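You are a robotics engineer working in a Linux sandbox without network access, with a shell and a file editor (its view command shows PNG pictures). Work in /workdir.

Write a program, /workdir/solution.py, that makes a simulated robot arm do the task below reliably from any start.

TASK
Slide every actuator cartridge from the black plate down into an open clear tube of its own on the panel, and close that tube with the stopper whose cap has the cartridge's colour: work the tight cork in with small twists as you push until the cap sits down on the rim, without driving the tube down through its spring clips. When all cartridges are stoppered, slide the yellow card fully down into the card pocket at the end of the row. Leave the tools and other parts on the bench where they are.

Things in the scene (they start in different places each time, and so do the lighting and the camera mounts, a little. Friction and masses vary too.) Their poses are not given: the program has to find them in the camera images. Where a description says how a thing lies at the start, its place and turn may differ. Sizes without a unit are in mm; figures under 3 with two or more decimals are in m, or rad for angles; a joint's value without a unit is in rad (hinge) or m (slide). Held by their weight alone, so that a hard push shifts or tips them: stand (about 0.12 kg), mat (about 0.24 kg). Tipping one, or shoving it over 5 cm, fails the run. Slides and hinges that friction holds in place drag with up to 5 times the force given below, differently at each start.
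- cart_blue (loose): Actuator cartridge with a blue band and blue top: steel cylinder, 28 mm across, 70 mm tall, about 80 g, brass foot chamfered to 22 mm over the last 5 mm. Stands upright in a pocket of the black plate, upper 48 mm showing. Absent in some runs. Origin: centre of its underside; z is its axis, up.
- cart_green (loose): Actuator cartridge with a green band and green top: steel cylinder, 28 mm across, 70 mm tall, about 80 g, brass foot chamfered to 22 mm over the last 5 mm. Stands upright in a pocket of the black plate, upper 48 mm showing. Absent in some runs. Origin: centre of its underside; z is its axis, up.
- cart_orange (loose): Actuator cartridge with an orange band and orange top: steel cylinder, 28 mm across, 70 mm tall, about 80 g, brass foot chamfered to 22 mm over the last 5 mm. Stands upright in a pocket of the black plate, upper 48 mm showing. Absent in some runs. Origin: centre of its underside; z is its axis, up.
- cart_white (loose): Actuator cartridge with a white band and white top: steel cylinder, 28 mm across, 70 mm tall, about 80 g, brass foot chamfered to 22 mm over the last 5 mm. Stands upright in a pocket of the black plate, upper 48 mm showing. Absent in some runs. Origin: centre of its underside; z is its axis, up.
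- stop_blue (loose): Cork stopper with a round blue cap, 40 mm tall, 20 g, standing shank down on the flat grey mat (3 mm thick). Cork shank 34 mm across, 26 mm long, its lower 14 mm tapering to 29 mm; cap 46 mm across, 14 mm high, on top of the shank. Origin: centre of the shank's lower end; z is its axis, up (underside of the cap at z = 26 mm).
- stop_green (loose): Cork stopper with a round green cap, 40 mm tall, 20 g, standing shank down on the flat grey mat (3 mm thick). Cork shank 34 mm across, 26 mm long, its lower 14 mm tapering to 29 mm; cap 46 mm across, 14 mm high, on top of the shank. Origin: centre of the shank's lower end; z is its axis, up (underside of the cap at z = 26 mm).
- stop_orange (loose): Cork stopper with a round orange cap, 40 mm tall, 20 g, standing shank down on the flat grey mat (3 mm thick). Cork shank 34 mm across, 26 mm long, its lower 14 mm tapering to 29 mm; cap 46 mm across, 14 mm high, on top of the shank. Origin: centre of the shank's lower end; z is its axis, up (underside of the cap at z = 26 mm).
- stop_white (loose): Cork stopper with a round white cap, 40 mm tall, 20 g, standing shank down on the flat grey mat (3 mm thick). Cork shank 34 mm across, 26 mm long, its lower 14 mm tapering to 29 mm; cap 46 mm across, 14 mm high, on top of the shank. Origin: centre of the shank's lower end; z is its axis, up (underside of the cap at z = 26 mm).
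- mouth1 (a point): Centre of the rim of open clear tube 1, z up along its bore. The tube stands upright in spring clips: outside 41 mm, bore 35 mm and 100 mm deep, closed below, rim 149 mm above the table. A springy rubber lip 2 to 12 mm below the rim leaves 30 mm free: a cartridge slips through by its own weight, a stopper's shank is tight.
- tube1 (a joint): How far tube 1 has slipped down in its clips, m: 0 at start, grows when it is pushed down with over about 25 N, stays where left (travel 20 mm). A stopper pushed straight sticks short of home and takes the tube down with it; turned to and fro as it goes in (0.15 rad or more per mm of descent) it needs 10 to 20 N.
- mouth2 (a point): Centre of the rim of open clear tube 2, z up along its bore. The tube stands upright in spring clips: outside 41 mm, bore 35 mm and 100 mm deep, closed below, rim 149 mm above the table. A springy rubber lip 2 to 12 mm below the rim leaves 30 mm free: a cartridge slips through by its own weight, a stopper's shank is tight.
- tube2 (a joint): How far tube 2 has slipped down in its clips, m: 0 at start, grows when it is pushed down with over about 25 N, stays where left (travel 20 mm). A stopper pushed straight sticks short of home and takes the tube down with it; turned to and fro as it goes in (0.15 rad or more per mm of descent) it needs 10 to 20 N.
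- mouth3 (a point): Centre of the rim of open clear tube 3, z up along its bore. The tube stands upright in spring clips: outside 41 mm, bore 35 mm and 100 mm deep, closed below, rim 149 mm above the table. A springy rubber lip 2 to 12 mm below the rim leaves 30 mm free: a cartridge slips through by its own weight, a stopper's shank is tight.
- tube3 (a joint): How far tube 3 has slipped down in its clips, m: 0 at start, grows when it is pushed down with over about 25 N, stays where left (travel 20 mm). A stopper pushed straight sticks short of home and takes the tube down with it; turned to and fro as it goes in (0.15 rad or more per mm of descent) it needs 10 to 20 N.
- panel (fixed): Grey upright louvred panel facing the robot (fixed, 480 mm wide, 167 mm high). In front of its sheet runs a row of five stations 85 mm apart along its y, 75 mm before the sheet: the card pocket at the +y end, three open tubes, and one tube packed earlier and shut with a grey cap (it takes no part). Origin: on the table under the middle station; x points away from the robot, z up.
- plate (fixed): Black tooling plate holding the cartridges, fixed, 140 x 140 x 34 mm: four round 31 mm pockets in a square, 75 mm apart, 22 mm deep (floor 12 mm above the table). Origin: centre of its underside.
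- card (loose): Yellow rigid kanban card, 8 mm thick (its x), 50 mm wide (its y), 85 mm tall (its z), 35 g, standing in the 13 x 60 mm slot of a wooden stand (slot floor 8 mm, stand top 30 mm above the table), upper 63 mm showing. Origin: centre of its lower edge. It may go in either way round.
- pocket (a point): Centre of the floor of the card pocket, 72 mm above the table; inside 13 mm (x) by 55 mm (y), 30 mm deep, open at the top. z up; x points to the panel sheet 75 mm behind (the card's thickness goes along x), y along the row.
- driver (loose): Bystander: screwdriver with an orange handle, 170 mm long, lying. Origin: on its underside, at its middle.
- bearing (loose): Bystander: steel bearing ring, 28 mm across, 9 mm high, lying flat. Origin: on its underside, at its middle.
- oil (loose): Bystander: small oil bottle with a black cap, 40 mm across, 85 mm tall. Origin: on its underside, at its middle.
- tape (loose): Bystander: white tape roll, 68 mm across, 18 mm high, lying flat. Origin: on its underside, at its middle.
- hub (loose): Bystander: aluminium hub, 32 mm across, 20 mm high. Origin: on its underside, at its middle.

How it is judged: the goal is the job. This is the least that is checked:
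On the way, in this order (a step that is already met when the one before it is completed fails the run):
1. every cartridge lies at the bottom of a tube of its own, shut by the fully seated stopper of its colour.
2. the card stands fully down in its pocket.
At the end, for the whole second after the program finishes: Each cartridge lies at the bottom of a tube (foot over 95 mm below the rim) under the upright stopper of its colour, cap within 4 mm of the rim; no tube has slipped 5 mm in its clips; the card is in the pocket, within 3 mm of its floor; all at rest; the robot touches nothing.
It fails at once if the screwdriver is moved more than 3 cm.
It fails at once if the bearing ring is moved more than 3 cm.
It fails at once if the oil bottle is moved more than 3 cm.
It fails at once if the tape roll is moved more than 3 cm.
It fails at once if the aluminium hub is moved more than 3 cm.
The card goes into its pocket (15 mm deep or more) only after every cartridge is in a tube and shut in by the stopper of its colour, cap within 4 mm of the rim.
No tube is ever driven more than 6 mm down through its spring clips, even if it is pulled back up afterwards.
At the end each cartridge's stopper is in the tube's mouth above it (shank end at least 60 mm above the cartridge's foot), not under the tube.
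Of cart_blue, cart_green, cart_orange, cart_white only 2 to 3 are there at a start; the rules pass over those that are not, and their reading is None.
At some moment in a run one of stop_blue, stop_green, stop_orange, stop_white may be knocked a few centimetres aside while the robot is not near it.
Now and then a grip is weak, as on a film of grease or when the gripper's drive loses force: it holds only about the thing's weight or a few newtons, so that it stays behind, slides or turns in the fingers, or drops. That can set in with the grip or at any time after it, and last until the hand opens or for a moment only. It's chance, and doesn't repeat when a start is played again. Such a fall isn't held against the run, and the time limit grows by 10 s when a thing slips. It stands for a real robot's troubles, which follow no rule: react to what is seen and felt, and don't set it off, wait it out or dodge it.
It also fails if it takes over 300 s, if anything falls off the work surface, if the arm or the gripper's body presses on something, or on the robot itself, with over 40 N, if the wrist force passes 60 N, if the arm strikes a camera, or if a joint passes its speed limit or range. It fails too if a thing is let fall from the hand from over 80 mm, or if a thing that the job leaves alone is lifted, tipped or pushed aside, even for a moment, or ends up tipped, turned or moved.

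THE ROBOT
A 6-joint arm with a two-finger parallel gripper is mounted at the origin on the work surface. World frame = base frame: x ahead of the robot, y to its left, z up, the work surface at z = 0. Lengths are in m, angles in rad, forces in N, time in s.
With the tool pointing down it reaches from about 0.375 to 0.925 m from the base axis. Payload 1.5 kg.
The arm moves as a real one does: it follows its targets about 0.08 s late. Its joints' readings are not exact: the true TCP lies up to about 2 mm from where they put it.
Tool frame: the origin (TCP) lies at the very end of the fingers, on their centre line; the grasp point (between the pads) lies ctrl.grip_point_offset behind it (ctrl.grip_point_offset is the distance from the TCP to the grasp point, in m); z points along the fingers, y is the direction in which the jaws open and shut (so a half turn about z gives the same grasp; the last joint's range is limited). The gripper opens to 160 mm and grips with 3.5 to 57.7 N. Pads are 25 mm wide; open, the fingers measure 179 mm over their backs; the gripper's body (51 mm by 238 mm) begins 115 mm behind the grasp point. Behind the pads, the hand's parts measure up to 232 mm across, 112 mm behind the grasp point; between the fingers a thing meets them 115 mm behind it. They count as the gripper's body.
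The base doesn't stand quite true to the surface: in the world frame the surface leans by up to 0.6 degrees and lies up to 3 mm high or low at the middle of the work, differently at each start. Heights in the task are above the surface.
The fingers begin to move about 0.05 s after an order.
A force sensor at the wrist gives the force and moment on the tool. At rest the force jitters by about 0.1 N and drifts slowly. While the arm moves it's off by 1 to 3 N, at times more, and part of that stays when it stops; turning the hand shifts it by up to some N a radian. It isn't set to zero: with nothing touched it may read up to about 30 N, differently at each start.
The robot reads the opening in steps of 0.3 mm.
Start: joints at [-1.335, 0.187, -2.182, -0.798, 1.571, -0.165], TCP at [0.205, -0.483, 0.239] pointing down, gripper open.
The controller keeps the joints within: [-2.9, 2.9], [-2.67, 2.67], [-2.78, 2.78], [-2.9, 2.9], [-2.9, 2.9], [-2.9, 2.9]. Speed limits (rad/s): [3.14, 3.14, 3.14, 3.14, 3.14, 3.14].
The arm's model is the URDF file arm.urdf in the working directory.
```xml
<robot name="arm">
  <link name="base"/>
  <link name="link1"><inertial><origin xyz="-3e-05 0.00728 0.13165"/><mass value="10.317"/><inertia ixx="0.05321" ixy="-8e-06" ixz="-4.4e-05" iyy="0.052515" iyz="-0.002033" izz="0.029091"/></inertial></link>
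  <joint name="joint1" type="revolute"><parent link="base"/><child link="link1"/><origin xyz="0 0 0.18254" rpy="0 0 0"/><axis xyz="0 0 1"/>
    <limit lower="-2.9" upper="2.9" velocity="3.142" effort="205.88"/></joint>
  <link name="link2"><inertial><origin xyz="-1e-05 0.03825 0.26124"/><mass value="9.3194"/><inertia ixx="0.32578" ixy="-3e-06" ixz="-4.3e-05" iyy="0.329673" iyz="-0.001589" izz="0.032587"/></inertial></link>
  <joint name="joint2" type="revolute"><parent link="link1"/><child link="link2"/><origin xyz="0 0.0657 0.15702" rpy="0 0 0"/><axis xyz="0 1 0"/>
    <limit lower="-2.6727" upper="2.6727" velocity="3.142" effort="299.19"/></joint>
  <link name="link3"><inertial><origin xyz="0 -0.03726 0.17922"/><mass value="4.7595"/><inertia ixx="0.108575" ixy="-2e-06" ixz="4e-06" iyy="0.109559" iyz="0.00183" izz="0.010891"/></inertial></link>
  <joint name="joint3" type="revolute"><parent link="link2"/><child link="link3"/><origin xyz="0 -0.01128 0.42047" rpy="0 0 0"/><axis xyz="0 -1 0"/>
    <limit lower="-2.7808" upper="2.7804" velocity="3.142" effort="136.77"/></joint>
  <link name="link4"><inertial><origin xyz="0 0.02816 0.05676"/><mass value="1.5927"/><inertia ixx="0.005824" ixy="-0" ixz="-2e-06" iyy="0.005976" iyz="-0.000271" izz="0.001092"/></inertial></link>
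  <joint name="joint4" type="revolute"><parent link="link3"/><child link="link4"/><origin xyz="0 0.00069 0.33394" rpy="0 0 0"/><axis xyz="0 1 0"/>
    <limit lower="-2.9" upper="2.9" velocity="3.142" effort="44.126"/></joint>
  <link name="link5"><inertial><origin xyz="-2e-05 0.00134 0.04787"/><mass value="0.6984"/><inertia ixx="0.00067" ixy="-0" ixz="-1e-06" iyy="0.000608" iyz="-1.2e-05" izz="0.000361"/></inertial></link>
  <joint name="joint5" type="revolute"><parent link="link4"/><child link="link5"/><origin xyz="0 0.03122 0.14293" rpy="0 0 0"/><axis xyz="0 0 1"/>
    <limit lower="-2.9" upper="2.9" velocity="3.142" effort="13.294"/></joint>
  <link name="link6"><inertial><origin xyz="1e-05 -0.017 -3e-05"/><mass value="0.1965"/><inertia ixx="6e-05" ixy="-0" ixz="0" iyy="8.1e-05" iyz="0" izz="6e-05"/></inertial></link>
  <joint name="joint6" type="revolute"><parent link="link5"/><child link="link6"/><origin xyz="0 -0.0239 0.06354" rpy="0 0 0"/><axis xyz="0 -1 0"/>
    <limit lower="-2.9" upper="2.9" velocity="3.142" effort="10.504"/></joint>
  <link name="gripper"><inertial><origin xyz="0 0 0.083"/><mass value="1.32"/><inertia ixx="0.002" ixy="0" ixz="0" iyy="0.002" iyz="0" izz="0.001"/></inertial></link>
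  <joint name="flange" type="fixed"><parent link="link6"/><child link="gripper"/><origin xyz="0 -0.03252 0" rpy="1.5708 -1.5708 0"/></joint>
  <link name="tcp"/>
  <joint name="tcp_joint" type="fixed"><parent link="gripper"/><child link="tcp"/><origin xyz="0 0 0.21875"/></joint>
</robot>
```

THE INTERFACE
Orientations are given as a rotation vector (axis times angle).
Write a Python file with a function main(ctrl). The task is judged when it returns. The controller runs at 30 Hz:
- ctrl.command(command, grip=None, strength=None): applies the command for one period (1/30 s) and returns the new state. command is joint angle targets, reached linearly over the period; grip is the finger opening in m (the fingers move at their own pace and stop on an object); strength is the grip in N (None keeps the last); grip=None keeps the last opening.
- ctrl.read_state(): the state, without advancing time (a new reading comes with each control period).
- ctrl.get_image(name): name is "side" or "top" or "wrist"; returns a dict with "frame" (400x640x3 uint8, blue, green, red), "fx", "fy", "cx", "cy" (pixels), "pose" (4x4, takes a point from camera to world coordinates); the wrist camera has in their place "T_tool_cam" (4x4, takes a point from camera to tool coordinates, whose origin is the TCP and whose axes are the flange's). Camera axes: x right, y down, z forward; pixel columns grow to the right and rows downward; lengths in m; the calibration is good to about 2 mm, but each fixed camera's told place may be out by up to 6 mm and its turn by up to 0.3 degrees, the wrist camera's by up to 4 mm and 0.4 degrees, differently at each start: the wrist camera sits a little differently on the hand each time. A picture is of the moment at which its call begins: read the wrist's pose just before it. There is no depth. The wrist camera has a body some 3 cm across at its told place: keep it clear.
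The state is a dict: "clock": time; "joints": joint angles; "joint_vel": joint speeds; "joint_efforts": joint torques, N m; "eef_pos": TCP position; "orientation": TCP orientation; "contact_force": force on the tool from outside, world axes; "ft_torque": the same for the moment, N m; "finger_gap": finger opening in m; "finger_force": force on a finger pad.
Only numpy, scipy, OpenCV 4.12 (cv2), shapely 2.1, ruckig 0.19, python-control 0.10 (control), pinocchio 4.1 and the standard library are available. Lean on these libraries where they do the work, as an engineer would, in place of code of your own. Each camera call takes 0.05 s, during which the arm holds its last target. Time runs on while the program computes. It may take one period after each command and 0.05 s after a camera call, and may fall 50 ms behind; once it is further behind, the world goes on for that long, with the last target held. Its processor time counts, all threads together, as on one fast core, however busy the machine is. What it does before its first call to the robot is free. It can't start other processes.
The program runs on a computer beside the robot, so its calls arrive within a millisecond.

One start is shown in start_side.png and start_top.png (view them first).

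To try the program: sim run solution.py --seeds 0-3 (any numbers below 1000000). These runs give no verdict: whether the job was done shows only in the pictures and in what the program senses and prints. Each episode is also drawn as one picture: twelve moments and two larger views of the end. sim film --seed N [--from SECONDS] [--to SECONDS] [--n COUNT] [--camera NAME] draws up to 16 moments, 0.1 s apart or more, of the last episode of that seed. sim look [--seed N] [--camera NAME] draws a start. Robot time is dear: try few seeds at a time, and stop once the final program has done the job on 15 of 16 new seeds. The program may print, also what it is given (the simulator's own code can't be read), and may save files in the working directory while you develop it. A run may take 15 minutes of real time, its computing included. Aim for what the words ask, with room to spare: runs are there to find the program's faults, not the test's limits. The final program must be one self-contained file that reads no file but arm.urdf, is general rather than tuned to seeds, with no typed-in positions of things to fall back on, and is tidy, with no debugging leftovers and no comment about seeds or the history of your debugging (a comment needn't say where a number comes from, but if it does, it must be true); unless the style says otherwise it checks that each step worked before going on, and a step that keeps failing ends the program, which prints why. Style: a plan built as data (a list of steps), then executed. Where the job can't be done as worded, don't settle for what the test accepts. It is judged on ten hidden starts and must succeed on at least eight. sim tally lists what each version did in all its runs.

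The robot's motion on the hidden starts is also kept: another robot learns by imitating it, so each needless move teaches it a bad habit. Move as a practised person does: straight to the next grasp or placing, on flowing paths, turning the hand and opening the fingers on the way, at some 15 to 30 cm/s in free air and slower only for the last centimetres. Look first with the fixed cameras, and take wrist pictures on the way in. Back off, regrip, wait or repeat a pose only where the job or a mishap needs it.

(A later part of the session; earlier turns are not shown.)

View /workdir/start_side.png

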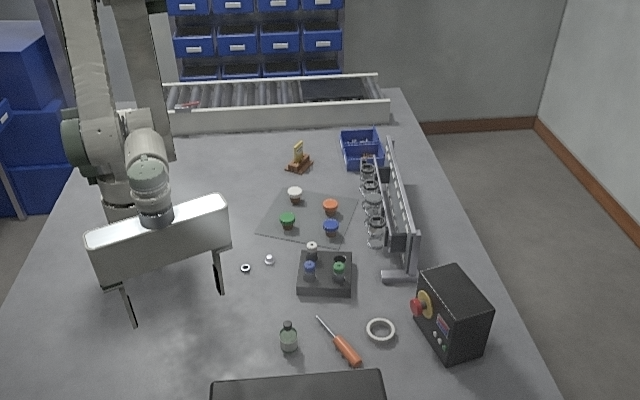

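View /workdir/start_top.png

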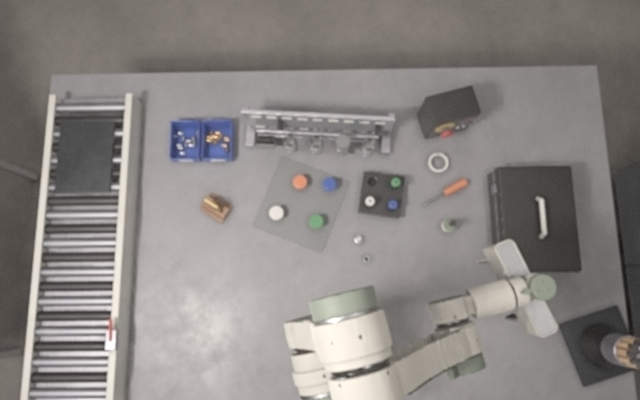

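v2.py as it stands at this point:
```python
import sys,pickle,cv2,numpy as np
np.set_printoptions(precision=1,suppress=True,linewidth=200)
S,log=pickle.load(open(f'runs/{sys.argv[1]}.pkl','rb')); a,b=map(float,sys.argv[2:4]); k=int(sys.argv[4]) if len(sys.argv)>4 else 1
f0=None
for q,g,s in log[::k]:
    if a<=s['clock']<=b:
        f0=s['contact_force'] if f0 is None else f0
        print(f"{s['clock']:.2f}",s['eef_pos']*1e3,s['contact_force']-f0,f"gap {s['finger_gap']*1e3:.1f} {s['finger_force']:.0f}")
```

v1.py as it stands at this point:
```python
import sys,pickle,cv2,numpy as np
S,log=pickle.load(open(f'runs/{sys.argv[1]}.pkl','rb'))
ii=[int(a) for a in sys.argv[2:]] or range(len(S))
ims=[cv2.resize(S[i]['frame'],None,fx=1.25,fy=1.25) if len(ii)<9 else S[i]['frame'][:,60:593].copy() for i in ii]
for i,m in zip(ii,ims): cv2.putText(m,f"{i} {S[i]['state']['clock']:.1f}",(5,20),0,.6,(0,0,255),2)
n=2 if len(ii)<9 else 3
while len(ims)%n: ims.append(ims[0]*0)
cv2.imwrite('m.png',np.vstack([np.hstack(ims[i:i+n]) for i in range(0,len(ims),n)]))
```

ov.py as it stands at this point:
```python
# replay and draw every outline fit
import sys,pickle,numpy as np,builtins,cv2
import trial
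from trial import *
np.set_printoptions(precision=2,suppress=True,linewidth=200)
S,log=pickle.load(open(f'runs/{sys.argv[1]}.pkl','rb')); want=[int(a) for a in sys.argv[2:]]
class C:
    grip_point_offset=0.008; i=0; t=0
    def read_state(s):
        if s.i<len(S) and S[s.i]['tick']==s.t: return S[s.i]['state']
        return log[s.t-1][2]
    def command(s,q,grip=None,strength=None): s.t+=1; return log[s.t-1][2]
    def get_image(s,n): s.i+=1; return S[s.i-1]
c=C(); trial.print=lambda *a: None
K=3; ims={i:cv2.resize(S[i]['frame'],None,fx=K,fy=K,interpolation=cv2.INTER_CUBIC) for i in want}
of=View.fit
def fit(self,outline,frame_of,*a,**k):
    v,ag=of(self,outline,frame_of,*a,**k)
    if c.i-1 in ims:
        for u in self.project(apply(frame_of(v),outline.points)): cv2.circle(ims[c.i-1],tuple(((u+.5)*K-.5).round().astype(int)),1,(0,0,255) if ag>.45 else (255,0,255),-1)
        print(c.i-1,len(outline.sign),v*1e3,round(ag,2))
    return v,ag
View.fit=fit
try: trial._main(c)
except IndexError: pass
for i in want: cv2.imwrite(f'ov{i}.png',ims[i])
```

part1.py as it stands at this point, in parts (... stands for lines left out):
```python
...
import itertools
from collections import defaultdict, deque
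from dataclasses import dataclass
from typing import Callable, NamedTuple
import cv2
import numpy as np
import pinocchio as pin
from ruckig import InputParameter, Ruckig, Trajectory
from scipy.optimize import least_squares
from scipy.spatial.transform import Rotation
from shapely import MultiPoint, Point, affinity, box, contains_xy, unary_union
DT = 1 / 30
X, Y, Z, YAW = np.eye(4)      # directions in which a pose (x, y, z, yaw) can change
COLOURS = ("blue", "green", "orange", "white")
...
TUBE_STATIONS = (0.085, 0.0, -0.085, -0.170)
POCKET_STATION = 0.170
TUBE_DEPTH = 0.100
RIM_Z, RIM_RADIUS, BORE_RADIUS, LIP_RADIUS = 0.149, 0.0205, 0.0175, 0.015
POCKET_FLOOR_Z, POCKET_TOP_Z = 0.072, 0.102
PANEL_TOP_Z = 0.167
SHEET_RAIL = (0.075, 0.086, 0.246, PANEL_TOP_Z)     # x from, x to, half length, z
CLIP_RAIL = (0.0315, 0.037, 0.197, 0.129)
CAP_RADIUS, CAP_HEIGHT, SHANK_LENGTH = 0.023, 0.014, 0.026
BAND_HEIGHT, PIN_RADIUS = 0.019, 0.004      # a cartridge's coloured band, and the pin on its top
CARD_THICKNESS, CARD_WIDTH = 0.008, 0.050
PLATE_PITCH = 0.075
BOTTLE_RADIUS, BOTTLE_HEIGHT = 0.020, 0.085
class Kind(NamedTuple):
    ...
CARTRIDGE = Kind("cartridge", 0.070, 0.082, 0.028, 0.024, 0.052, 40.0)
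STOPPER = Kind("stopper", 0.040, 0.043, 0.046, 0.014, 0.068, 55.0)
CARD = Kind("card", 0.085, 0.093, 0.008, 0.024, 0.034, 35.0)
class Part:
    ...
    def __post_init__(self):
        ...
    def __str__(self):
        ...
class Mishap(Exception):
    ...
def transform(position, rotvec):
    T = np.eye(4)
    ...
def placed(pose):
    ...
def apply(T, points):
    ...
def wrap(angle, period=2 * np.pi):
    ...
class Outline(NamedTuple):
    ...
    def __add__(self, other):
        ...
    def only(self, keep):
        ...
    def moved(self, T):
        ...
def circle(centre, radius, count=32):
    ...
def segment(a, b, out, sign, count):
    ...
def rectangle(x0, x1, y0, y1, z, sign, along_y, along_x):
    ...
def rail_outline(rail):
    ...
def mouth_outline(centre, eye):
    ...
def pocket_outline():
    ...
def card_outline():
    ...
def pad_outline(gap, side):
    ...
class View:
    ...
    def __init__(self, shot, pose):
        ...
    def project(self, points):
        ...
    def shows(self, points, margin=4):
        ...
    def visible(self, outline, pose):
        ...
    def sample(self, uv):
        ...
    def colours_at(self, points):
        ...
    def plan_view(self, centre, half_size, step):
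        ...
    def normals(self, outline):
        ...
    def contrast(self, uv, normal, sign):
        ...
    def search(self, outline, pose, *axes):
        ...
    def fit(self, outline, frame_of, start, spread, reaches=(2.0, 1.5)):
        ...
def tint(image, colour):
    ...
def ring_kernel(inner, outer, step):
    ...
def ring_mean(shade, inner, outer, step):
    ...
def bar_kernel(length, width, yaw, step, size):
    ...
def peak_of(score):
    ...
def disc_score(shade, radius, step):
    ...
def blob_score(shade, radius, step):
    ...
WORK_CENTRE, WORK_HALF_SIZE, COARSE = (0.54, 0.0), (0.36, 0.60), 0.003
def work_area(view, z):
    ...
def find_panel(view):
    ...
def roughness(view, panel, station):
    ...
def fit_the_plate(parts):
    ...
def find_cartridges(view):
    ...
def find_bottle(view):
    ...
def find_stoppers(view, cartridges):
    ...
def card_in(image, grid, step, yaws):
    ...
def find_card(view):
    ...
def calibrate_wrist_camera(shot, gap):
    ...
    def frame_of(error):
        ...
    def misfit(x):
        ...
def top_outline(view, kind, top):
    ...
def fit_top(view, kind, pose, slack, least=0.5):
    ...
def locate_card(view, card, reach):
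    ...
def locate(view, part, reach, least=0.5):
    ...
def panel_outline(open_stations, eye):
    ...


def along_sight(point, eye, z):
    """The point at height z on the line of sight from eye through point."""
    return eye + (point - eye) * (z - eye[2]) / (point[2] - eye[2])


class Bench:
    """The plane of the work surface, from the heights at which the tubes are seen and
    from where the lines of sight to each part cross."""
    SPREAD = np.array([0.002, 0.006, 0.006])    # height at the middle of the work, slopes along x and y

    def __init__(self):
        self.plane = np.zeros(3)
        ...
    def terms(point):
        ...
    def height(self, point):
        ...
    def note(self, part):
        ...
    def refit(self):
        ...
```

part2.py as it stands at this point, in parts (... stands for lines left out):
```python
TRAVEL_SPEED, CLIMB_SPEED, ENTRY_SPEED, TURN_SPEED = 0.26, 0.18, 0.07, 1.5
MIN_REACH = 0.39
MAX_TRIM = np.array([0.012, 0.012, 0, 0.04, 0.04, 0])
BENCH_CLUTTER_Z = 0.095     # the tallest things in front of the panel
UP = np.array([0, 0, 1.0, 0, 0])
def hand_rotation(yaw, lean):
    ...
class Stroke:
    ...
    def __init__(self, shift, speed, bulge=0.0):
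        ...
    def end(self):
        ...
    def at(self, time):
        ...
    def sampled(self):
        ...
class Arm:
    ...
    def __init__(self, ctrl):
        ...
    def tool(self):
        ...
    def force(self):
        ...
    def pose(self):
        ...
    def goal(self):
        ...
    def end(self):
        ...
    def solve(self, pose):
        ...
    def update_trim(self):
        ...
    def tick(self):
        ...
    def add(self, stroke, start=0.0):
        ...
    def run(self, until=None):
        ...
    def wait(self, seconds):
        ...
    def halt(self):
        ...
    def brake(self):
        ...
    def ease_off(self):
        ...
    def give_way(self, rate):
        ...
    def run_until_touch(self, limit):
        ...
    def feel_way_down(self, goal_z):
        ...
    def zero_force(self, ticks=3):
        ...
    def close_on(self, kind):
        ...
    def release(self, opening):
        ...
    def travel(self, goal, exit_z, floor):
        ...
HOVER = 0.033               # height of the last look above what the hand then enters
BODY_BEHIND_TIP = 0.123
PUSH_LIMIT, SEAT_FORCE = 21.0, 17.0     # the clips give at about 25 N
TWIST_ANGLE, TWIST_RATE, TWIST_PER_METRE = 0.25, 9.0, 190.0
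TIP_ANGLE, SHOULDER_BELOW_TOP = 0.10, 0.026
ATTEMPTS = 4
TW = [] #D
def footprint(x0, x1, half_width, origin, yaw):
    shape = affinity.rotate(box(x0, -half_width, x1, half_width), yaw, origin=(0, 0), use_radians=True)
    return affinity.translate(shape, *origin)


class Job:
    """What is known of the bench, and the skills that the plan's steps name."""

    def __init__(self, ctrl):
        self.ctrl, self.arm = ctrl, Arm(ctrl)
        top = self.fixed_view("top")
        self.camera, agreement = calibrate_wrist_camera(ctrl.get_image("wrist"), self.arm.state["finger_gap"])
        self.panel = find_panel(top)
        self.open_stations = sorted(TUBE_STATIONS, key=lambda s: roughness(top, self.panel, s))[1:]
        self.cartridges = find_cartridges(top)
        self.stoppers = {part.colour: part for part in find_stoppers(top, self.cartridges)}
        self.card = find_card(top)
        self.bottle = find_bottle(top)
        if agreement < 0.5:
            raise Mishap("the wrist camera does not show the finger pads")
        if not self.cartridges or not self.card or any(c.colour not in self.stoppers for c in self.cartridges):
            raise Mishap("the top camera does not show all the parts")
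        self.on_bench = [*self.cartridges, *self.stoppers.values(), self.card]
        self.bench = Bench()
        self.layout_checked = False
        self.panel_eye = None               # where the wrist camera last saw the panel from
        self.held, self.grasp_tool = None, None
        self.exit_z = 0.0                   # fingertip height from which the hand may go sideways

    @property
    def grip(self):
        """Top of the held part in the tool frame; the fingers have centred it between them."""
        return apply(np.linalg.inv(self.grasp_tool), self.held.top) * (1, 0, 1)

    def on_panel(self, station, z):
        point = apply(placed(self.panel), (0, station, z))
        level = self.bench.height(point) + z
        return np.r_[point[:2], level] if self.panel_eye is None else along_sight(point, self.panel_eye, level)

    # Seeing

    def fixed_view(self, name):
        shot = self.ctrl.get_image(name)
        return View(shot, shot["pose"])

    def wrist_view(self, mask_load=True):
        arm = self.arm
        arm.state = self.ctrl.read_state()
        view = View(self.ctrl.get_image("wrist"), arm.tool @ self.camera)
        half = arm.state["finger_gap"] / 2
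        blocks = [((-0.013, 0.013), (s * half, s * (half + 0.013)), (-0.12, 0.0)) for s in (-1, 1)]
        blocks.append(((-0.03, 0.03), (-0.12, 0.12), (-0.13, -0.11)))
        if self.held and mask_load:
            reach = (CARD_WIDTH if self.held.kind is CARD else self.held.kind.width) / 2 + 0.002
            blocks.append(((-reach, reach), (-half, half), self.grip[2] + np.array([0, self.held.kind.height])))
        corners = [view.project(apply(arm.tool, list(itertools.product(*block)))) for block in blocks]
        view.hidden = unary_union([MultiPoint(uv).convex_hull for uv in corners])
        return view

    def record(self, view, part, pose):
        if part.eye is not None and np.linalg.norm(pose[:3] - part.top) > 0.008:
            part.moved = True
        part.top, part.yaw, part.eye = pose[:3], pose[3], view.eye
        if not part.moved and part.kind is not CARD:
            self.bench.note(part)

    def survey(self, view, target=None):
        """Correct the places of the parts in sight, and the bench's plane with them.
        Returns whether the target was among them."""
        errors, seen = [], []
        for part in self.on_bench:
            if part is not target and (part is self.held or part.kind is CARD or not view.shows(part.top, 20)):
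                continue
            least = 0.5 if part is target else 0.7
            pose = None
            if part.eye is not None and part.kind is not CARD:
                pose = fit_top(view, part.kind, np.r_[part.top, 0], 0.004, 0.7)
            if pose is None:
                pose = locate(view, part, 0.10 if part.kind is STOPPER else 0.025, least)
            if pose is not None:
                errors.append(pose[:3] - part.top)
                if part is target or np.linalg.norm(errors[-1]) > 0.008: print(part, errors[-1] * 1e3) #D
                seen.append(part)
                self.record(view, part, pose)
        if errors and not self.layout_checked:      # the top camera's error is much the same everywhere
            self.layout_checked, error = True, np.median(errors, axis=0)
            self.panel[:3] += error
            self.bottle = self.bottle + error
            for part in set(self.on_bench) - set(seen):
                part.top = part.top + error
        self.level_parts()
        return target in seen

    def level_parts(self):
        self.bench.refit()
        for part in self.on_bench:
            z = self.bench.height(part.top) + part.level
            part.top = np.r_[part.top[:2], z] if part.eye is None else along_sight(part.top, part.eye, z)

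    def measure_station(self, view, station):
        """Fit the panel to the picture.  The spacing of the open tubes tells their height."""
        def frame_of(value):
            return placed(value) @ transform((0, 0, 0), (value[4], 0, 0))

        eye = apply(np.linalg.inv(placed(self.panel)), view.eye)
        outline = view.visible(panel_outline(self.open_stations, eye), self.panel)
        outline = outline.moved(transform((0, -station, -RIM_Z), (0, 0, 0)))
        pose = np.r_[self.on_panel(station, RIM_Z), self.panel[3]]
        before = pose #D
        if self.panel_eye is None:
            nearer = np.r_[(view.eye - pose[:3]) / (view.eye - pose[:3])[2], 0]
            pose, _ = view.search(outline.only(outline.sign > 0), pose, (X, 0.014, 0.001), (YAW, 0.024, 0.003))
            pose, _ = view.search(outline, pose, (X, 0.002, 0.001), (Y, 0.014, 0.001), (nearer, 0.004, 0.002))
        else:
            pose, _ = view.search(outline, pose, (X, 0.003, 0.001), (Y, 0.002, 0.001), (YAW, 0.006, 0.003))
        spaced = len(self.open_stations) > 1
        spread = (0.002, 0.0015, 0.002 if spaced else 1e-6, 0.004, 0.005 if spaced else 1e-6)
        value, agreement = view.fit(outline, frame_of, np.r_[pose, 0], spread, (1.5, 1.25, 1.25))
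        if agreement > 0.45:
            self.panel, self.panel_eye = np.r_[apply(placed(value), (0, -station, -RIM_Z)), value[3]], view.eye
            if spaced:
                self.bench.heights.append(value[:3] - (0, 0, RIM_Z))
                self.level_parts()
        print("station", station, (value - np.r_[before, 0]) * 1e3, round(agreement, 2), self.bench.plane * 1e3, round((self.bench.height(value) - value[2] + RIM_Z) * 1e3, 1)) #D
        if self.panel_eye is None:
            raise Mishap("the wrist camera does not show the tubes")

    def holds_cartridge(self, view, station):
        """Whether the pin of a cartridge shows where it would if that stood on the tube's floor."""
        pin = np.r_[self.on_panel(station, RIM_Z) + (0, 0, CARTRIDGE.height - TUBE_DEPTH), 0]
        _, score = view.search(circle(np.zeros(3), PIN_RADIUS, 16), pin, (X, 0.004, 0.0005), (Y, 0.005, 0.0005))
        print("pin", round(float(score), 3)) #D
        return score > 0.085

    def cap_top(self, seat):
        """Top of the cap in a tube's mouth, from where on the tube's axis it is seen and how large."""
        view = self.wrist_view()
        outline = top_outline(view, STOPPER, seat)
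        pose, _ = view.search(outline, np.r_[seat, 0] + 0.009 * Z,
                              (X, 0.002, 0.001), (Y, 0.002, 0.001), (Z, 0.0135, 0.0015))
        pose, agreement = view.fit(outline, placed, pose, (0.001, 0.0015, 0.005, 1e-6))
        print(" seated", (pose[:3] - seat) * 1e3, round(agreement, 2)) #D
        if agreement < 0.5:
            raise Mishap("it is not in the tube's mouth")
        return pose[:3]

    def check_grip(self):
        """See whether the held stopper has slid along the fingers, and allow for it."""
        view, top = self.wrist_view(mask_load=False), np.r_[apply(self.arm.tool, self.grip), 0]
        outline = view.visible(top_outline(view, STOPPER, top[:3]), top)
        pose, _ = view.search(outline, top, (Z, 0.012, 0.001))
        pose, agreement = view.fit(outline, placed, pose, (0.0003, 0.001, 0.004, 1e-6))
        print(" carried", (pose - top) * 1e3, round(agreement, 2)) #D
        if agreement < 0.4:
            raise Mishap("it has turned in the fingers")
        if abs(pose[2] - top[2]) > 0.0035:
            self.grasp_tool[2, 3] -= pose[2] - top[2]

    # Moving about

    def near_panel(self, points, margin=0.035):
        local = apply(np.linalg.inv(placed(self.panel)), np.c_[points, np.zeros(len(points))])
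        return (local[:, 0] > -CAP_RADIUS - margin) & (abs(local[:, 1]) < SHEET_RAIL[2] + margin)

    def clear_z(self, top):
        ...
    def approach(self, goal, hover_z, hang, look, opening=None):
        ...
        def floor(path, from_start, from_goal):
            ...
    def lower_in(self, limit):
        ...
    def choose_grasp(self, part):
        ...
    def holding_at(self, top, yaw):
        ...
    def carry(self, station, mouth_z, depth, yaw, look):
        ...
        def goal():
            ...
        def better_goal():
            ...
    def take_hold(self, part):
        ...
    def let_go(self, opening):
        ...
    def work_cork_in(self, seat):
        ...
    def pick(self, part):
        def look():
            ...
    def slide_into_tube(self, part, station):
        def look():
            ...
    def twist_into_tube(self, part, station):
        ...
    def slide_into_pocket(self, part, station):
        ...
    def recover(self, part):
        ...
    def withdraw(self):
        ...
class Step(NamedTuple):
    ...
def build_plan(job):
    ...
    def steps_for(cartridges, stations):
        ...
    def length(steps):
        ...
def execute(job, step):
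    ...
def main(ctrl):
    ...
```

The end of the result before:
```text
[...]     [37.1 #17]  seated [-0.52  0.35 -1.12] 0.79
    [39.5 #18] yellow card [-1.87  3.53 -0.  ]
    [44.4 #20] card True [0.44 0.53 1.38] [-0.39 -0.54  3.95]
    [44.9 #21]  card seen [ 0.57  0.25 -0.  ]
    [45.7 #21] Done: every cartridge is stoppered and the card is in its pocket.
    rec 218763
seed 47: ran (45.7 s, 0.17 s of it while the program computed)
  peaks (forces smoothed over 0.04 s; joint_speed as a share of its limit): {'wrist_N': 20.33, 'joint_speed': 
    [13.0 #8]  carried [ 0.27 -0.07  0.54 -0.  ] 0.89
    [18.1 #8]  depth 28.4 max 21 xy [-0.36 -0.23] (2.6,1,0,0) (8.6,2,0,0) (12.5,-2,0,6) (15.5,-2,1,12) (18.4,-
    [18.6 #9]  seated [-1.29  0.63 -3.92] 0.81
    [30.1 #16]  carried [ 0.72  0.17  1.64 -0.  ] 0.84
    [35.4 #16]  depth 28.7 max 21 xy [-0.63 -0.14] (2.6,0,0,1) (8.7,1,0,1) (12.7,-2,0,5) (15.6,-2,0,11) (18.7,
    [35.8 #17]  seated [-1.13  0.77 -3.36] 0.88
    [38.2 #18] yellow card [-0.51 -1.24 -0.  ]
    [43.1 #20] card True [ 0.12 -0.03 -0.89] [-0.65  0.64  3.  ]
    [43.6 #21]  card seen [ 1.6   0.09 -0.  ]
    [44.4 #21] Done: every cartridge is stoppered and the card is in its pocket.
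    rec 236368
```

```bash
cd /workdir && sed -n '/^seed 45: /,/rec /p' b1.txt; sed -n '/^seed 42: /,/seated/p' b1.txt;  python3 v2.py 214109 36.3 38.9 2; python3 v1.py 210320 6 7 8 9; cp m.png m2.png; python3 ov.py 214109 17
```

View /workdir/m2.png

View /workdir/ov17.png

```text
seed 45: ran (66.45 s, 0.22 s of it while the program computed)
  peaks (forces smoothed over 0.04 s; joint_speed as a share of its limit): {'wrist_N': 25.09, 'joint_speed': 0.73}
  printed:
    [3.6 #2] green cartridge [-9.12  8.61  0.  ]
    [3.6 #2] orange cartridge [-7.66  9.49 -0.  ]
    [3.6 #2] white cartridge [-4.23 10.98 -0.  ]
    [3.6 #2] orange stopper [-9.91  3.58  0.  ]
    [3.6 #2] white stopper [-8.58  6.52  0.  ]
    [5.0 #3]  close [-0.52 -0.58 -0.  ] [-0.  0.]
    [7.6 #4] station -0.085 [ 4.   -1.9  -0.34 -8.73 -4.19] 0.76 [ 2.9  -1.21  1.24] 0.1
    [9.1 #5] station -0.085 [-0.28  0.06 -0.81  0.74 -0.65] 0.84 [ 2.76 -2.08  2.27] 0.5
    [9.1 #5] pin 0.119
    [10.8 #6] green stopper [ 2.68  0.06 -0.  ]
    [11.6 #7]  close [-0.37 -0.1  -0.  ] [-0.  0.]
    [13.6 #8]  carried [-0.   -0.72 -1.86  0.  ] 0.63
    [20.0 #8]  depth 28.8 max 24 xy [ 0.73 -0.06] (2.6,0,0,1) (7,1,-1,4) (12.9,-1,-1,4) (16.5,-2,0,11) (19.7,0,0,13) (20.6,1,1,17) (20.7,5,0,15) (24.6,6,-1,10) (28.8,0,0,15)
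    [20.4 #9]  seated [ 0.13 -0.27  0.18] 0.69
    [23.1 #10] orange cartridge [-0.89 -0.45 -0.  ]
    [24.0 #11]  close [ 0.1  -0.01  0.  ] [-0.  0.]
    [26.4 #12] station 0.085 [-1.55  0.89 -0.6  -1.87 -0.9 ] 0.84 [ 2.56 -2.95  1.85] 0.4
    [27.9 #13] station 0.085 [-0.43 -0.09 -0.71  1.4  -3.47] 0.78 [ 2.43 -4.09  1.1 ] 0.5
    [27.9 #13] pin 0.12
    [28.9 #14] orange stopper [-0.78  1.16 -0.  ]
    [31.4 #15]  close [-0.29 -0.81 -0.  ] [-0.   0.1]
    [33.5 #16]  carried [0.16 0.12 0.39 0.  ] 0.61
    [38.7 #16]  depth 27.3 max 25 xy [-0.31 -0.7 ] (3.7,0,-1,0) (8.6,1,-1,1) (11.9,-2,-1,6) (14.9,-2,0,12) (17.7,-4,0,19) (23,1,-3,13) (27.3,-4,-1,18)
    [39.2 #17]  seated [-4.76 -1.02 -9.25] 0.69
    [41.2 #18] white cartridge [-2.83 -0.5  -0.  ]
    [42.1 #19]  close [ 0.04 -0.26 -0.  ] [-0.  0.]
    [44.7 #20] station 0.0 [ 0.85 -0.34 -0.   -1.2  -0.  ] 0.73 [ 2.55 -4.23  2.87] -0.0
    [46.2 #21] station 0.0 [-0.1  -0.07 -0.    1.06 -0.  ] 0.83 [ 2.55 -4.23  2.87] 0.0
    [46.2 #21] pin 0.12
    [47.9 #22] white stopper [-0.38 -0.92 -0.  ]
    [48.7 #23]  close [-0.09 -0.06  0.  ] [-0.  0.]
    [50.7 #24]  carried [-0.03  0.25  0.29 -0.  ] 0.79
    [55.7 #24]  depth 27.5 max 22 xy [ 0.5 -0.2] (2.7,0,0,0) (8.2,2,1,1) (12.1,-1,0,7) (15.3,-2,0,13) (18,-3,1,19) (24.1,0,0,11) (27.5,-5,1,22)
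    [56.2 #25]  seated [-0.56  0.1  -1.61] 0.88
    [58.9 #26] yellow card [0.59 0.55 0.  ]
    [59.8 #27]  close [0.77 0.28 0.  ] [1.73 0.  ]
    [62.5 #28] station 0.17 [-1.77  0.68 -0.   -5.23  0.  ] 0.5 [ 2.46 -3.92  3.33] 0.0
    [63.8 #28] card True [0.16 0.2  1.05] [-1.57  0.01  6.33]
    [64.3 #29]  card seen [ 0.13 -0.29 -0.  ]
    [65.1 #29] Done: every cartridge is stoppered and the card is in its pocket.
    weak: gap 28 at 5.6-8.7 to 11 N
    weak: gap 45 at 12.2-15.1 to 14 N
    weak: gap 28 at 24.6-27.5 to 8 N
    rec 214109
seed 42: ran (45.38 s, 0.11 s of it while the program computed)
  peaks (forces smoothed over 0.04 s; joint_speed as a share of its limit): {'wrist_N': 20.65, 'joint_speed': 0.77}
  printed:
    [1.6 #2] orange cartridge [-3.07  4.71  0.  ]
    [2.5 #3]  close [-0.41 -0.07  0.  ] [-0.  0.]
    [5.0 #4] station -0.085 [ 2.71  1.65  2.31 -2.22  1.57] 0.75 [ 2.17  1.06 -1.08] -0.2
    [6.5 #5] station -0.085 [-0.34 -0.06 -0.46 -0.05  5.05] 0.77 [ 1.94  0.95 -1.06] 0.2
    [6.5 #5] pin 0.113
    [8.5 #6] The orange stopper, attempt 1: it is not where it was.
    [9.2 #7] The orange stopper, attempt 2: it is not where it was.
    [9.9 #8] orange stopper [-2.44 -0.72  0.  ]
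    [10.7 #9]  close None [-0.  0.]
    [12.9 #10]  carried [ 0.08 -0.28  0.17  0.  ] 0.9
    [18.2 #10]  depth 28.0 max 20 xy [-0.14 -0.4 ] (2.6,0,0,1) (8.2,2,-1,0) (12.1,-1,-1,5) (15.1,-3,-1,12) (18.1,-5,0,20) (22.4,1,1,12) (27.4,2,2,12)
    [18.7 #11]  seated [-0.54  0.16 -2.72] 0.94
36.32 [577.4  40.3 163.8] [0. 0. 0.] gap 44.7 55
36.38 [577.5  40.7 163.3] [-0.   2.   1.7] gap 44.7 55
36.45 [577.4  41.  162.8] [1.3 1.5 0.7] gap 44.7 55
36.52 [577.2  41.4 162.6] [1.1 1.8 0.9] gap 44.7 55
36.58 [577.1  41.3 162.6] [2.3 1.8 0.5] gap 44.7 55
36.65 [577.1  41.  162.3] [1.8 1.2 1.6] gap 44.7 55
36.72 [577.1  40.6 161.8] [0.5 0.6 3.2] gap 44.7 55
36.78 [577.   40.4 161.2] [0.3 1.2 3.4] gap 44.7 55
36.85 [577.   40.1 160.9] [2.1 0.9 2.3] gap 44.7 55
36.92 [576.9  40.1 160.9] [2.9 1.3 1.8] gap 44.7 55
36.98 [576.9  39.9 160.7] [0.9 0.8 4.1] gap 44.7 55
37.05 [577.1  40.2 160.4] [0.2 2.  5.7] gap 44.7 55
37.12 [577.3  40.5 160. ] [0.5 2.4 6.9] gap 44.7 55
37.18 [577.1  40.6 159.8] [-2.3  1.8  9.3] gap 44.7 55
37.25 [576.9  41.1 159.6] [2.9 2.3 2.9] gap 44.7 55
37.32 [576.   40.9 158.5] [ 6.   0.7 -5. ] gap 44.7 55
37.38 [575.8  40.5 157.8] [ 7.8  0.7 -2.6] gap 44.7 55
37.45 [576.1  40.1 157.5] [ 6.8 -0.1 -1.1] gap 44.7 55
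37.52 [575.9  40.3 156.7] [4.6 0.8 1. ] gap 44.7 55
37.58 [575.9  40.1 156.3] [3.9 0.9 0.9] gap 44.7 55
37.65 [576.2  39.8 156.2] [ 3.4  0.  -1.8] gap 44.7 55
37.72 [576.   40.4 155.7] [ 3.5  0.3 -0.3] gap 44.7 55
37.78 [576.   40.5 155. ] [ 4.8  1.  -0.5] gap 44.7 55
37.85 [575.6  40.8 154.3] [4.6 0.2 1.2] gap 44.7 55
37.92 [575.5  40.9 154. ] [4.4 1.4 0.1] gap 44.7 55
37.98 [575.5  40.9 154. ] [3.  1.4 1. ] gap 44.7 55
38.05 [575.4  40.6 153.6] [ 4.7  2.  -0.8] gap 44.7 55
38.12 [575.3  40.3 152.8] [2.1 1.5 1.8] gap 44.7 55
38.18 [574.9  39.9 151.9] [4.7 1.9 0.7] gap 44.7 55
38.25 [574.9  40.  151.4] [4.6 2.3 1.1] gap 44.7 55
38.32 [574.9  40.  151.2] [4.4 2.3 0.5] gap 44.7 55
38.38 [575.1  40.4 150.8] [ 6.3  1.2 -3.5] gap 44.7 55
38.45 [575.5  40.5 150.6] [1.3 1.2 4. ] gap 44.7 55
38.52 [575.9  40.6 150.5] [-3.7  2.9 10.8] gap 44.7 55
38.58 [576.   40.5 150.5] [-4.2  3.  14.3] gap 44.7 55
38.65 [575.6  40.8 150.6] [-1.9  3.2  9.9] gap 44.7 55
38.72 [575.3  40.3 150.6] [3.8 3.6 2.2] gap 44.7 55
38.78 [574.9  40.1 150.6] [ 5.2  3.  -0.5] gap 44.7 55
38.85 [574.8  39.8 150.7] [ 4.2  2.1 -1.9] gap 44.7 55
17 48 [568.88  39.63 156.19   0.  ] 0.69
```

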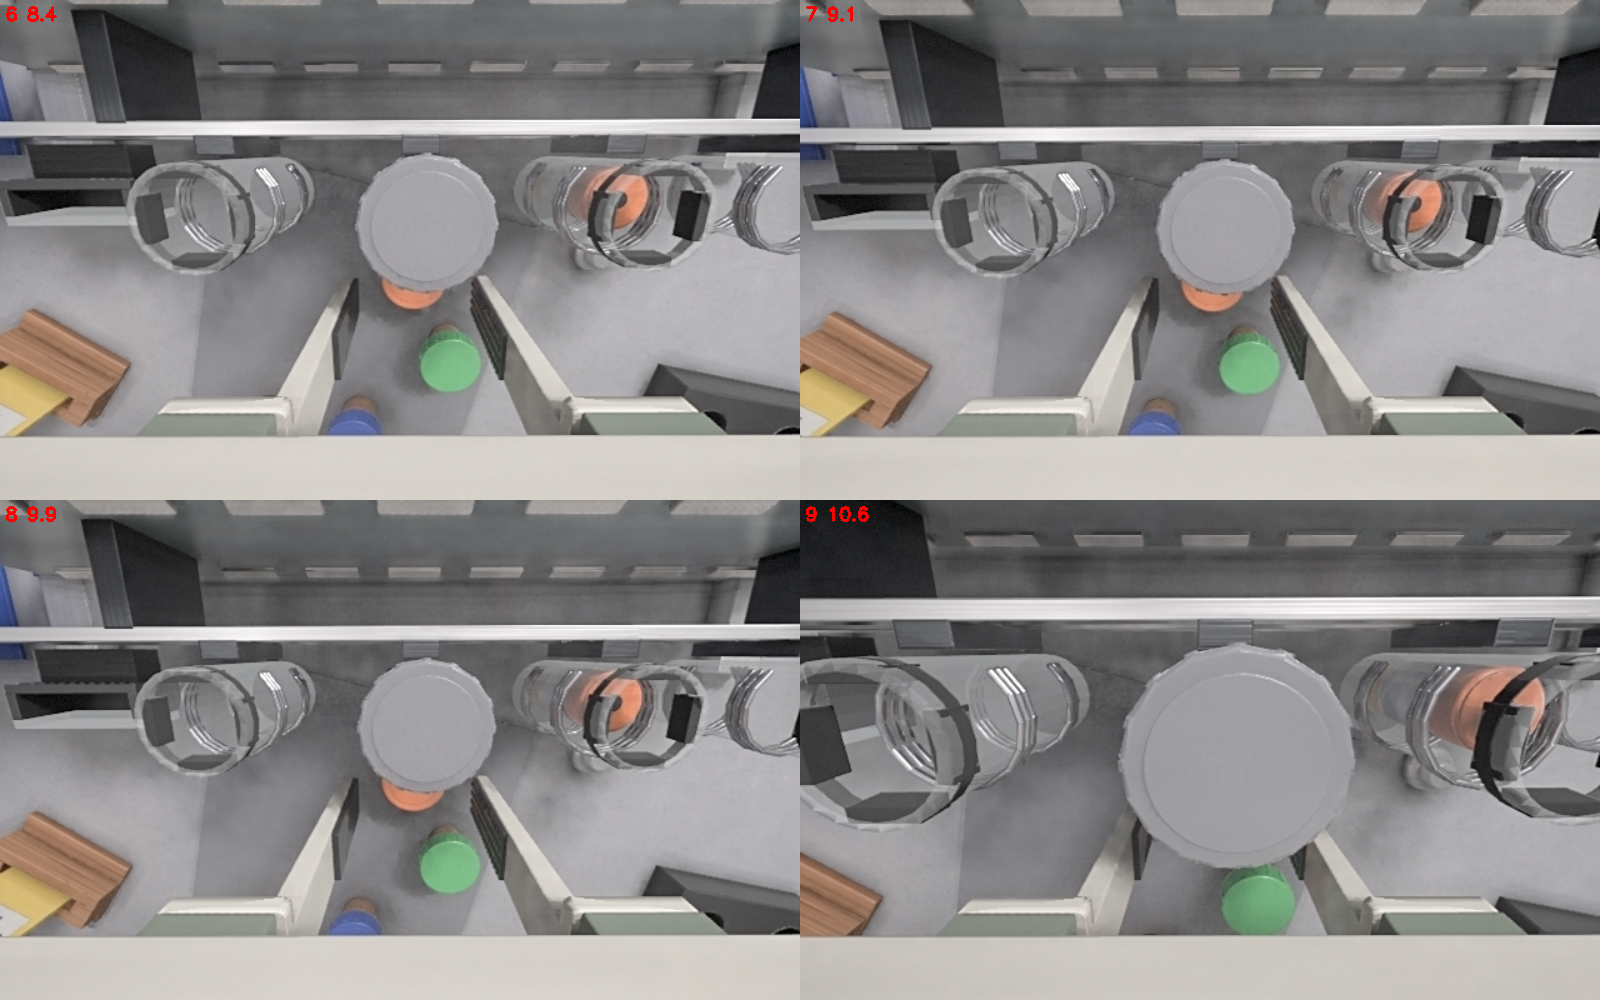

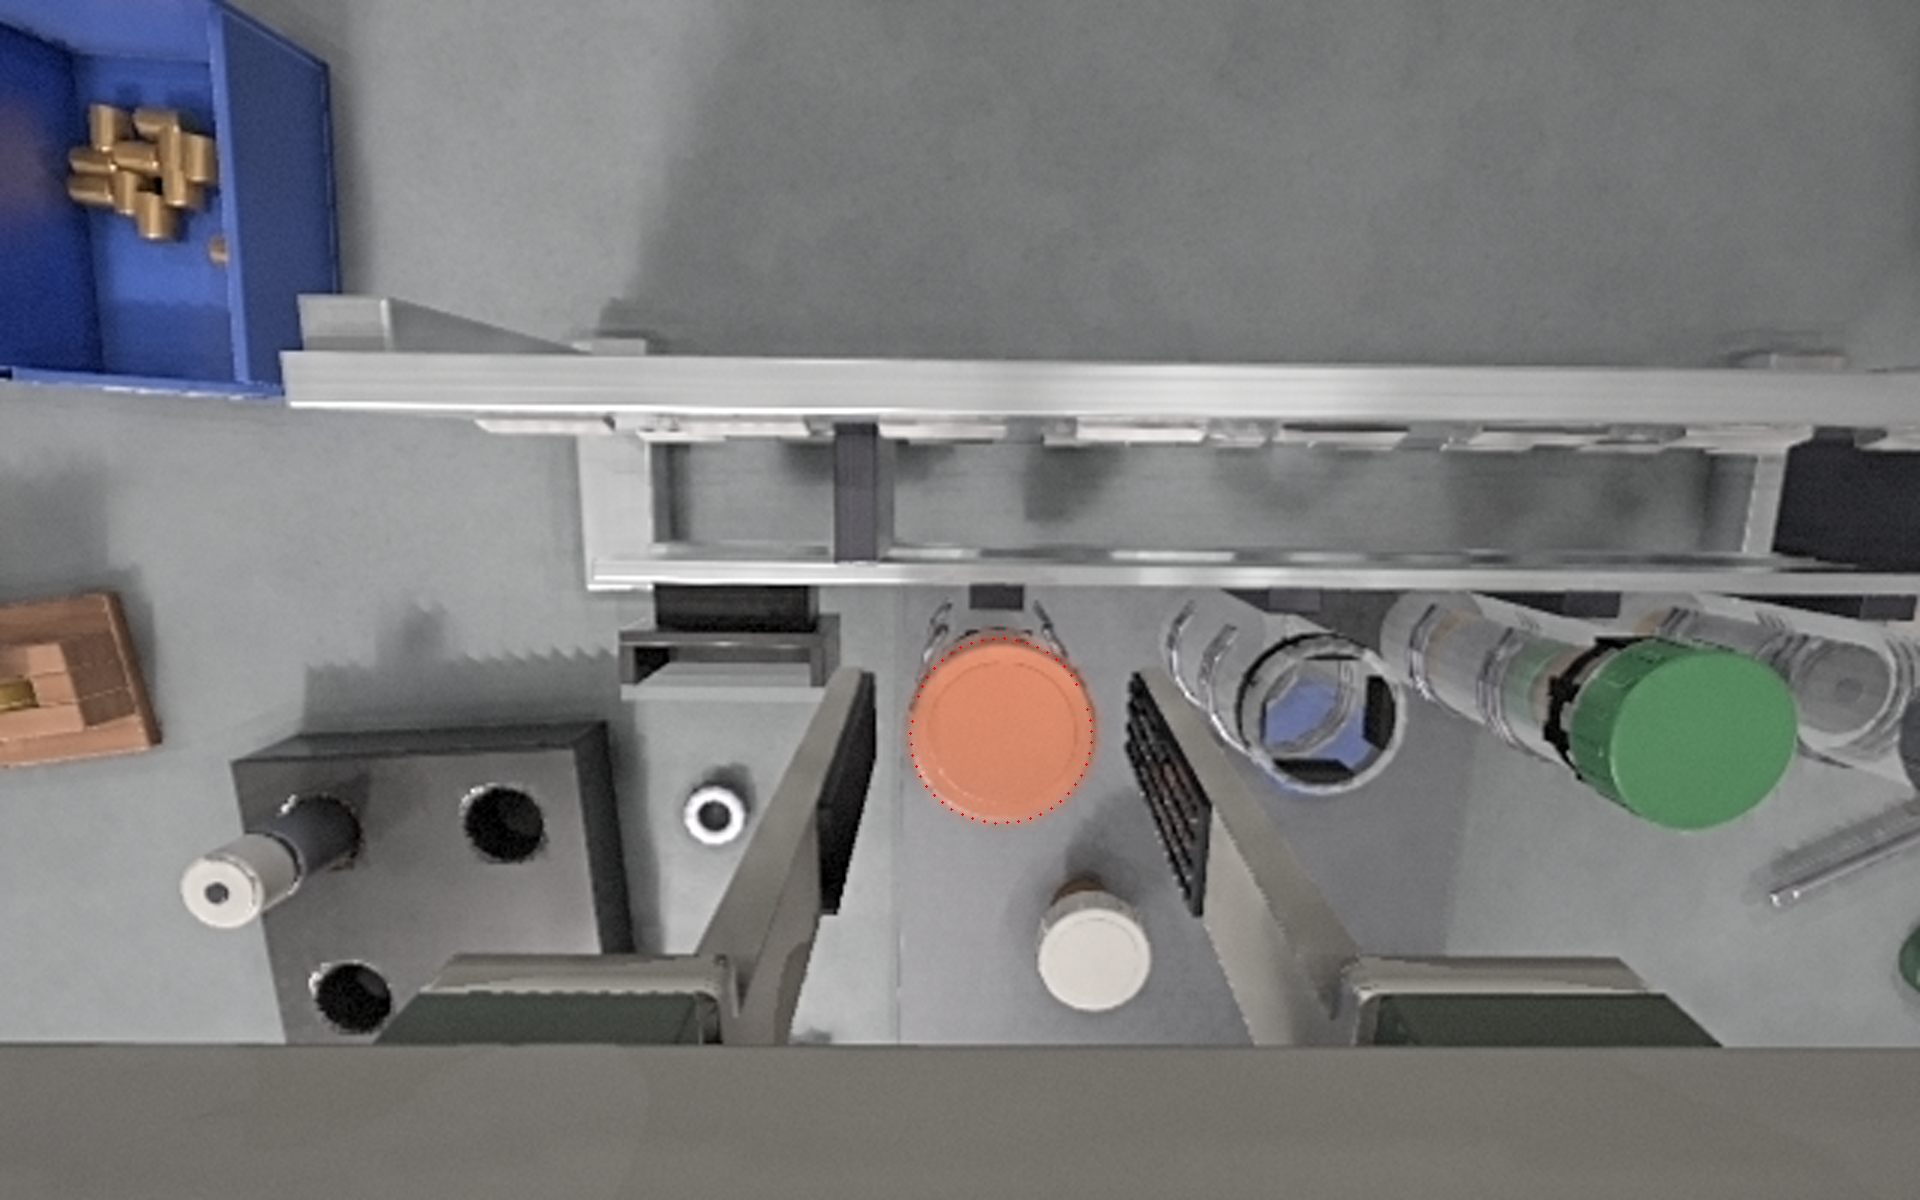

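```bash
cd /workdir && python3 - <<'E'
a=open('part1.py').read(); b=open('part2.py').read()
a=a.replace('''class Bench:''','''def height_on_axis(point, eye, axis):
    """The height at which the line of sight through point passes a vertical axis."""
    slant = (point - eye)[:2] / (point - eye)[2]
    return point[2] + slant @ (axis - point)[:2] / (slant @ slant + 0.01)


class Bench:''')
i=b.index("    def cap_top"); j=b.index("    # Moving about")
b=b[:i]+'''    def cap_rise(self, view, top):
        """How far a cap is seen to be above top, on the same vertical axis; None if it is not seen."""
        outline = view.visible(top_outline(view, STOPPER, top), np.r_[top, 0])
        pose, _ = view.search(outline, np.r_[top, 0], (X, 0.001, 0.001), (Y, 0.002, 0.001), (Z, 0.021, 0.0015))
        pose, agreement = view.fit(outline, placed, pose, (0.002, 0.002, 0.003, 1e-6))
        print(" cap", (pose[:3] - top) * 1e3, round(agreement, 2), round((height_on_axis(pose[:3], view.eye, top) - top[2]) * 1e3, 1)) #D
        return height_on_axis(pose[:3], view.eye, top) - top[2] if agreement > 0.45 else None

    def check_grip(self):
        """See whether the held stopper has slid along the fingers, and allow for it."""
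        rise = self.cap_rise(self.wrist_view(mask_load=False), apply(self.arm.tool, self.grip))
        if rise is None:
            raise Mishap("it has turned in the fingers")
        if abs(rise) > 0.003:
            self.grasp_tool[2, 3] -= rise

'''+b[j:]
open('part1.py','w').write(a); open('part2.py','w').write(b)
E
cat > drop.py <<'E'

def main(ctrl):
    job = Job(ctrl); arm = job.arm; rng = np.random.default_rng(int(abs(job.panel[0]) * 1e6))
    for step in build_plan(job):
        part = step.part
        try:
            job.pick(part)
        except Mishap as m:
            print(part, m); arm.brake(); job.let_go(0.06); continue
        goal = job.holding_at(job.on_panel(step.station, RIM_Z) + (0, 0, part.kind.height + HOVER), job.panel[3])
        t0 = arm.time
        arm.travel(goal, job.exit_z, lambda path, a, b: np.minimum(a, np.where(job.near_panel(path), 0.24, 0.16)))
        arm.run(t0 + (arm.end - t0) * rng.uniform(0.3, 0.6))
        arm.opening, arm.held_width, job.held = 0.07, None, None
        print(part, "dropped at", arm.tool[:3, 3]); arm.wait(0.25); arm.brake()
        arm.add(Stroke(np.r_[arm.goal[0] - 0.04, arm.goal[1], 0.22, job.panel[3], 0] - arm.goal, 0.2)); arm.run(); arm.wait(0.3)
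        job.wrist_view(); job.on_bench.remove(part)
    job.fixed_view("top")
E
cat part1.py part2.py drop.py rec.py > exp.py; sim run exp.py --seeds 48-50 | grep -vE "close|peaks"
```

```text
seed 48: ran (43.63 s, 0.16 s of it while the program computed)
  printed:
    [3.6 #2] green cartridge [-5.46  7.02 -0.  ]
    [3.6 #2] white cartridge [-6.76  8.   -0.  ]
    [6.3 #3] white cartridge dropped at [0.45 0.13 0.21]
    [9.8 #5] white stopper [ 2.58 -1.58 -0.  ]
    [12.2 #6] white stopper dropped at [ 0.63 -0.21  0.24]
    [15.8 #8] green cartridge [ 1.02 -0.41  0.  ]
    [18.5 #9] green cartridge dropped at [0.59 0.01 0.24]
    [21.4 #11] green stopper [ 1.73 -1.39 -0.  ]
    [23.6 #12] green stopper dropped at [ 0.52 -0.18  0.18]
    [27.2 #14] blue cartridge [-0.54  1.37 -0.  ]
    [29.3 #15] blue cartridge dropped at [0.51 0.22 0.19]
    [32.6 #17] blue stopper [-2.43  3.14 -0.  ]
    [34.8 #18] blue stopper dropped at [ 0.62 -0.06  0.19]
    [38.4 #20] yellow card [-0.49  4.79 -0.  ]
    [40.6 #21] yellow card dropped at [0.57 0.36 0.21]
    rec 219462
seed 49: ran (29.82 s, 0.08 s of it while the program computed)
  printed:
    [3.7 #2] blue cartridge [-3.33  2.93 -0.  ]
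    [6.0 #3] blue cartridge dropped at [0.55 0.15 0.22]
    [9.0 #5] blue stopper [ 2.56  0.71 -0.  ]
    [10.9 #6] blue stopper dropped at [ 0.57 -0.13  0.13]
    [14.2 #8] orange cartridge [-0.83  0.63 -0.  ]
    [16.4 #9] orange cartridge dropped at [0.6  0.19 0.2 ]
    [19.2 #11] orange stopper [ 6.34 -0.48 -0.  ]
    [20.8 #12] orange stopper dropped at [ 0.58 -0.06  0.08]
    [24.6 #14] yellow card [-1.27 -0.7  -0.  ]
    [26.9 #15] yellow card dropped at [0.58 0.31 0.24]
    rec 213320
seed 50: ran (38.76 s, 0.19 s of it while the program computed)
  printed:
    [2.4 #2] green cartridge [ 7.93  7.1  -0.  ]
    [2.4 #2] orange cartridge [10.59  8.22 -0.  ]
    [2.4 #2] white cartridge [ 8.47  9.19 -0.  ]
    [5.0 #3] green cartridge dropped at [ 0.49 -0.14  0.18]
    [8.4 #5] green stopper [-1.86  1.94  0.  ]
    [10.3 #6] green stopper dropped at [0.57 0.18 0.15]
    [12.9 #8] orange cartridge [ 0.48  1.34 -0.  ]
    [14.6 #9] orange cartridge dropped at [ 0.56 -0.07  0.11]
    [18.1 #11] orange stopper [-2.46  1.47 -0.  ]
    [20.5 #12] orange stopper dropped at [0.54 0.09 0.23]
    [23.1 #14] white cartridge [-0.7   0.52 -0.  ]
    [25.4 #15] white cartridge dropped at [ 0.52 -0.04  0.2 ]
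    [28.3 #17] white stopper [-2.45 -0.38 -0.  ]
    [30.2 #18] white stopper dropped at [0.49 0.19 0.15]
    [33.5 #20] yellow card [-1.45  4.    0.  ]
    [35.9 #21] yellow card dropped at [0.6  0.31 0.24]
    rec 239636
seed 48 drawn, picture: /workdir/pics/film_68_48.png
seed 49 drawn, picture: /workdir/pics/film_68_49.png
seed 50 drawn, picture: /workdir/pics/film_68_50.png
3 run
```

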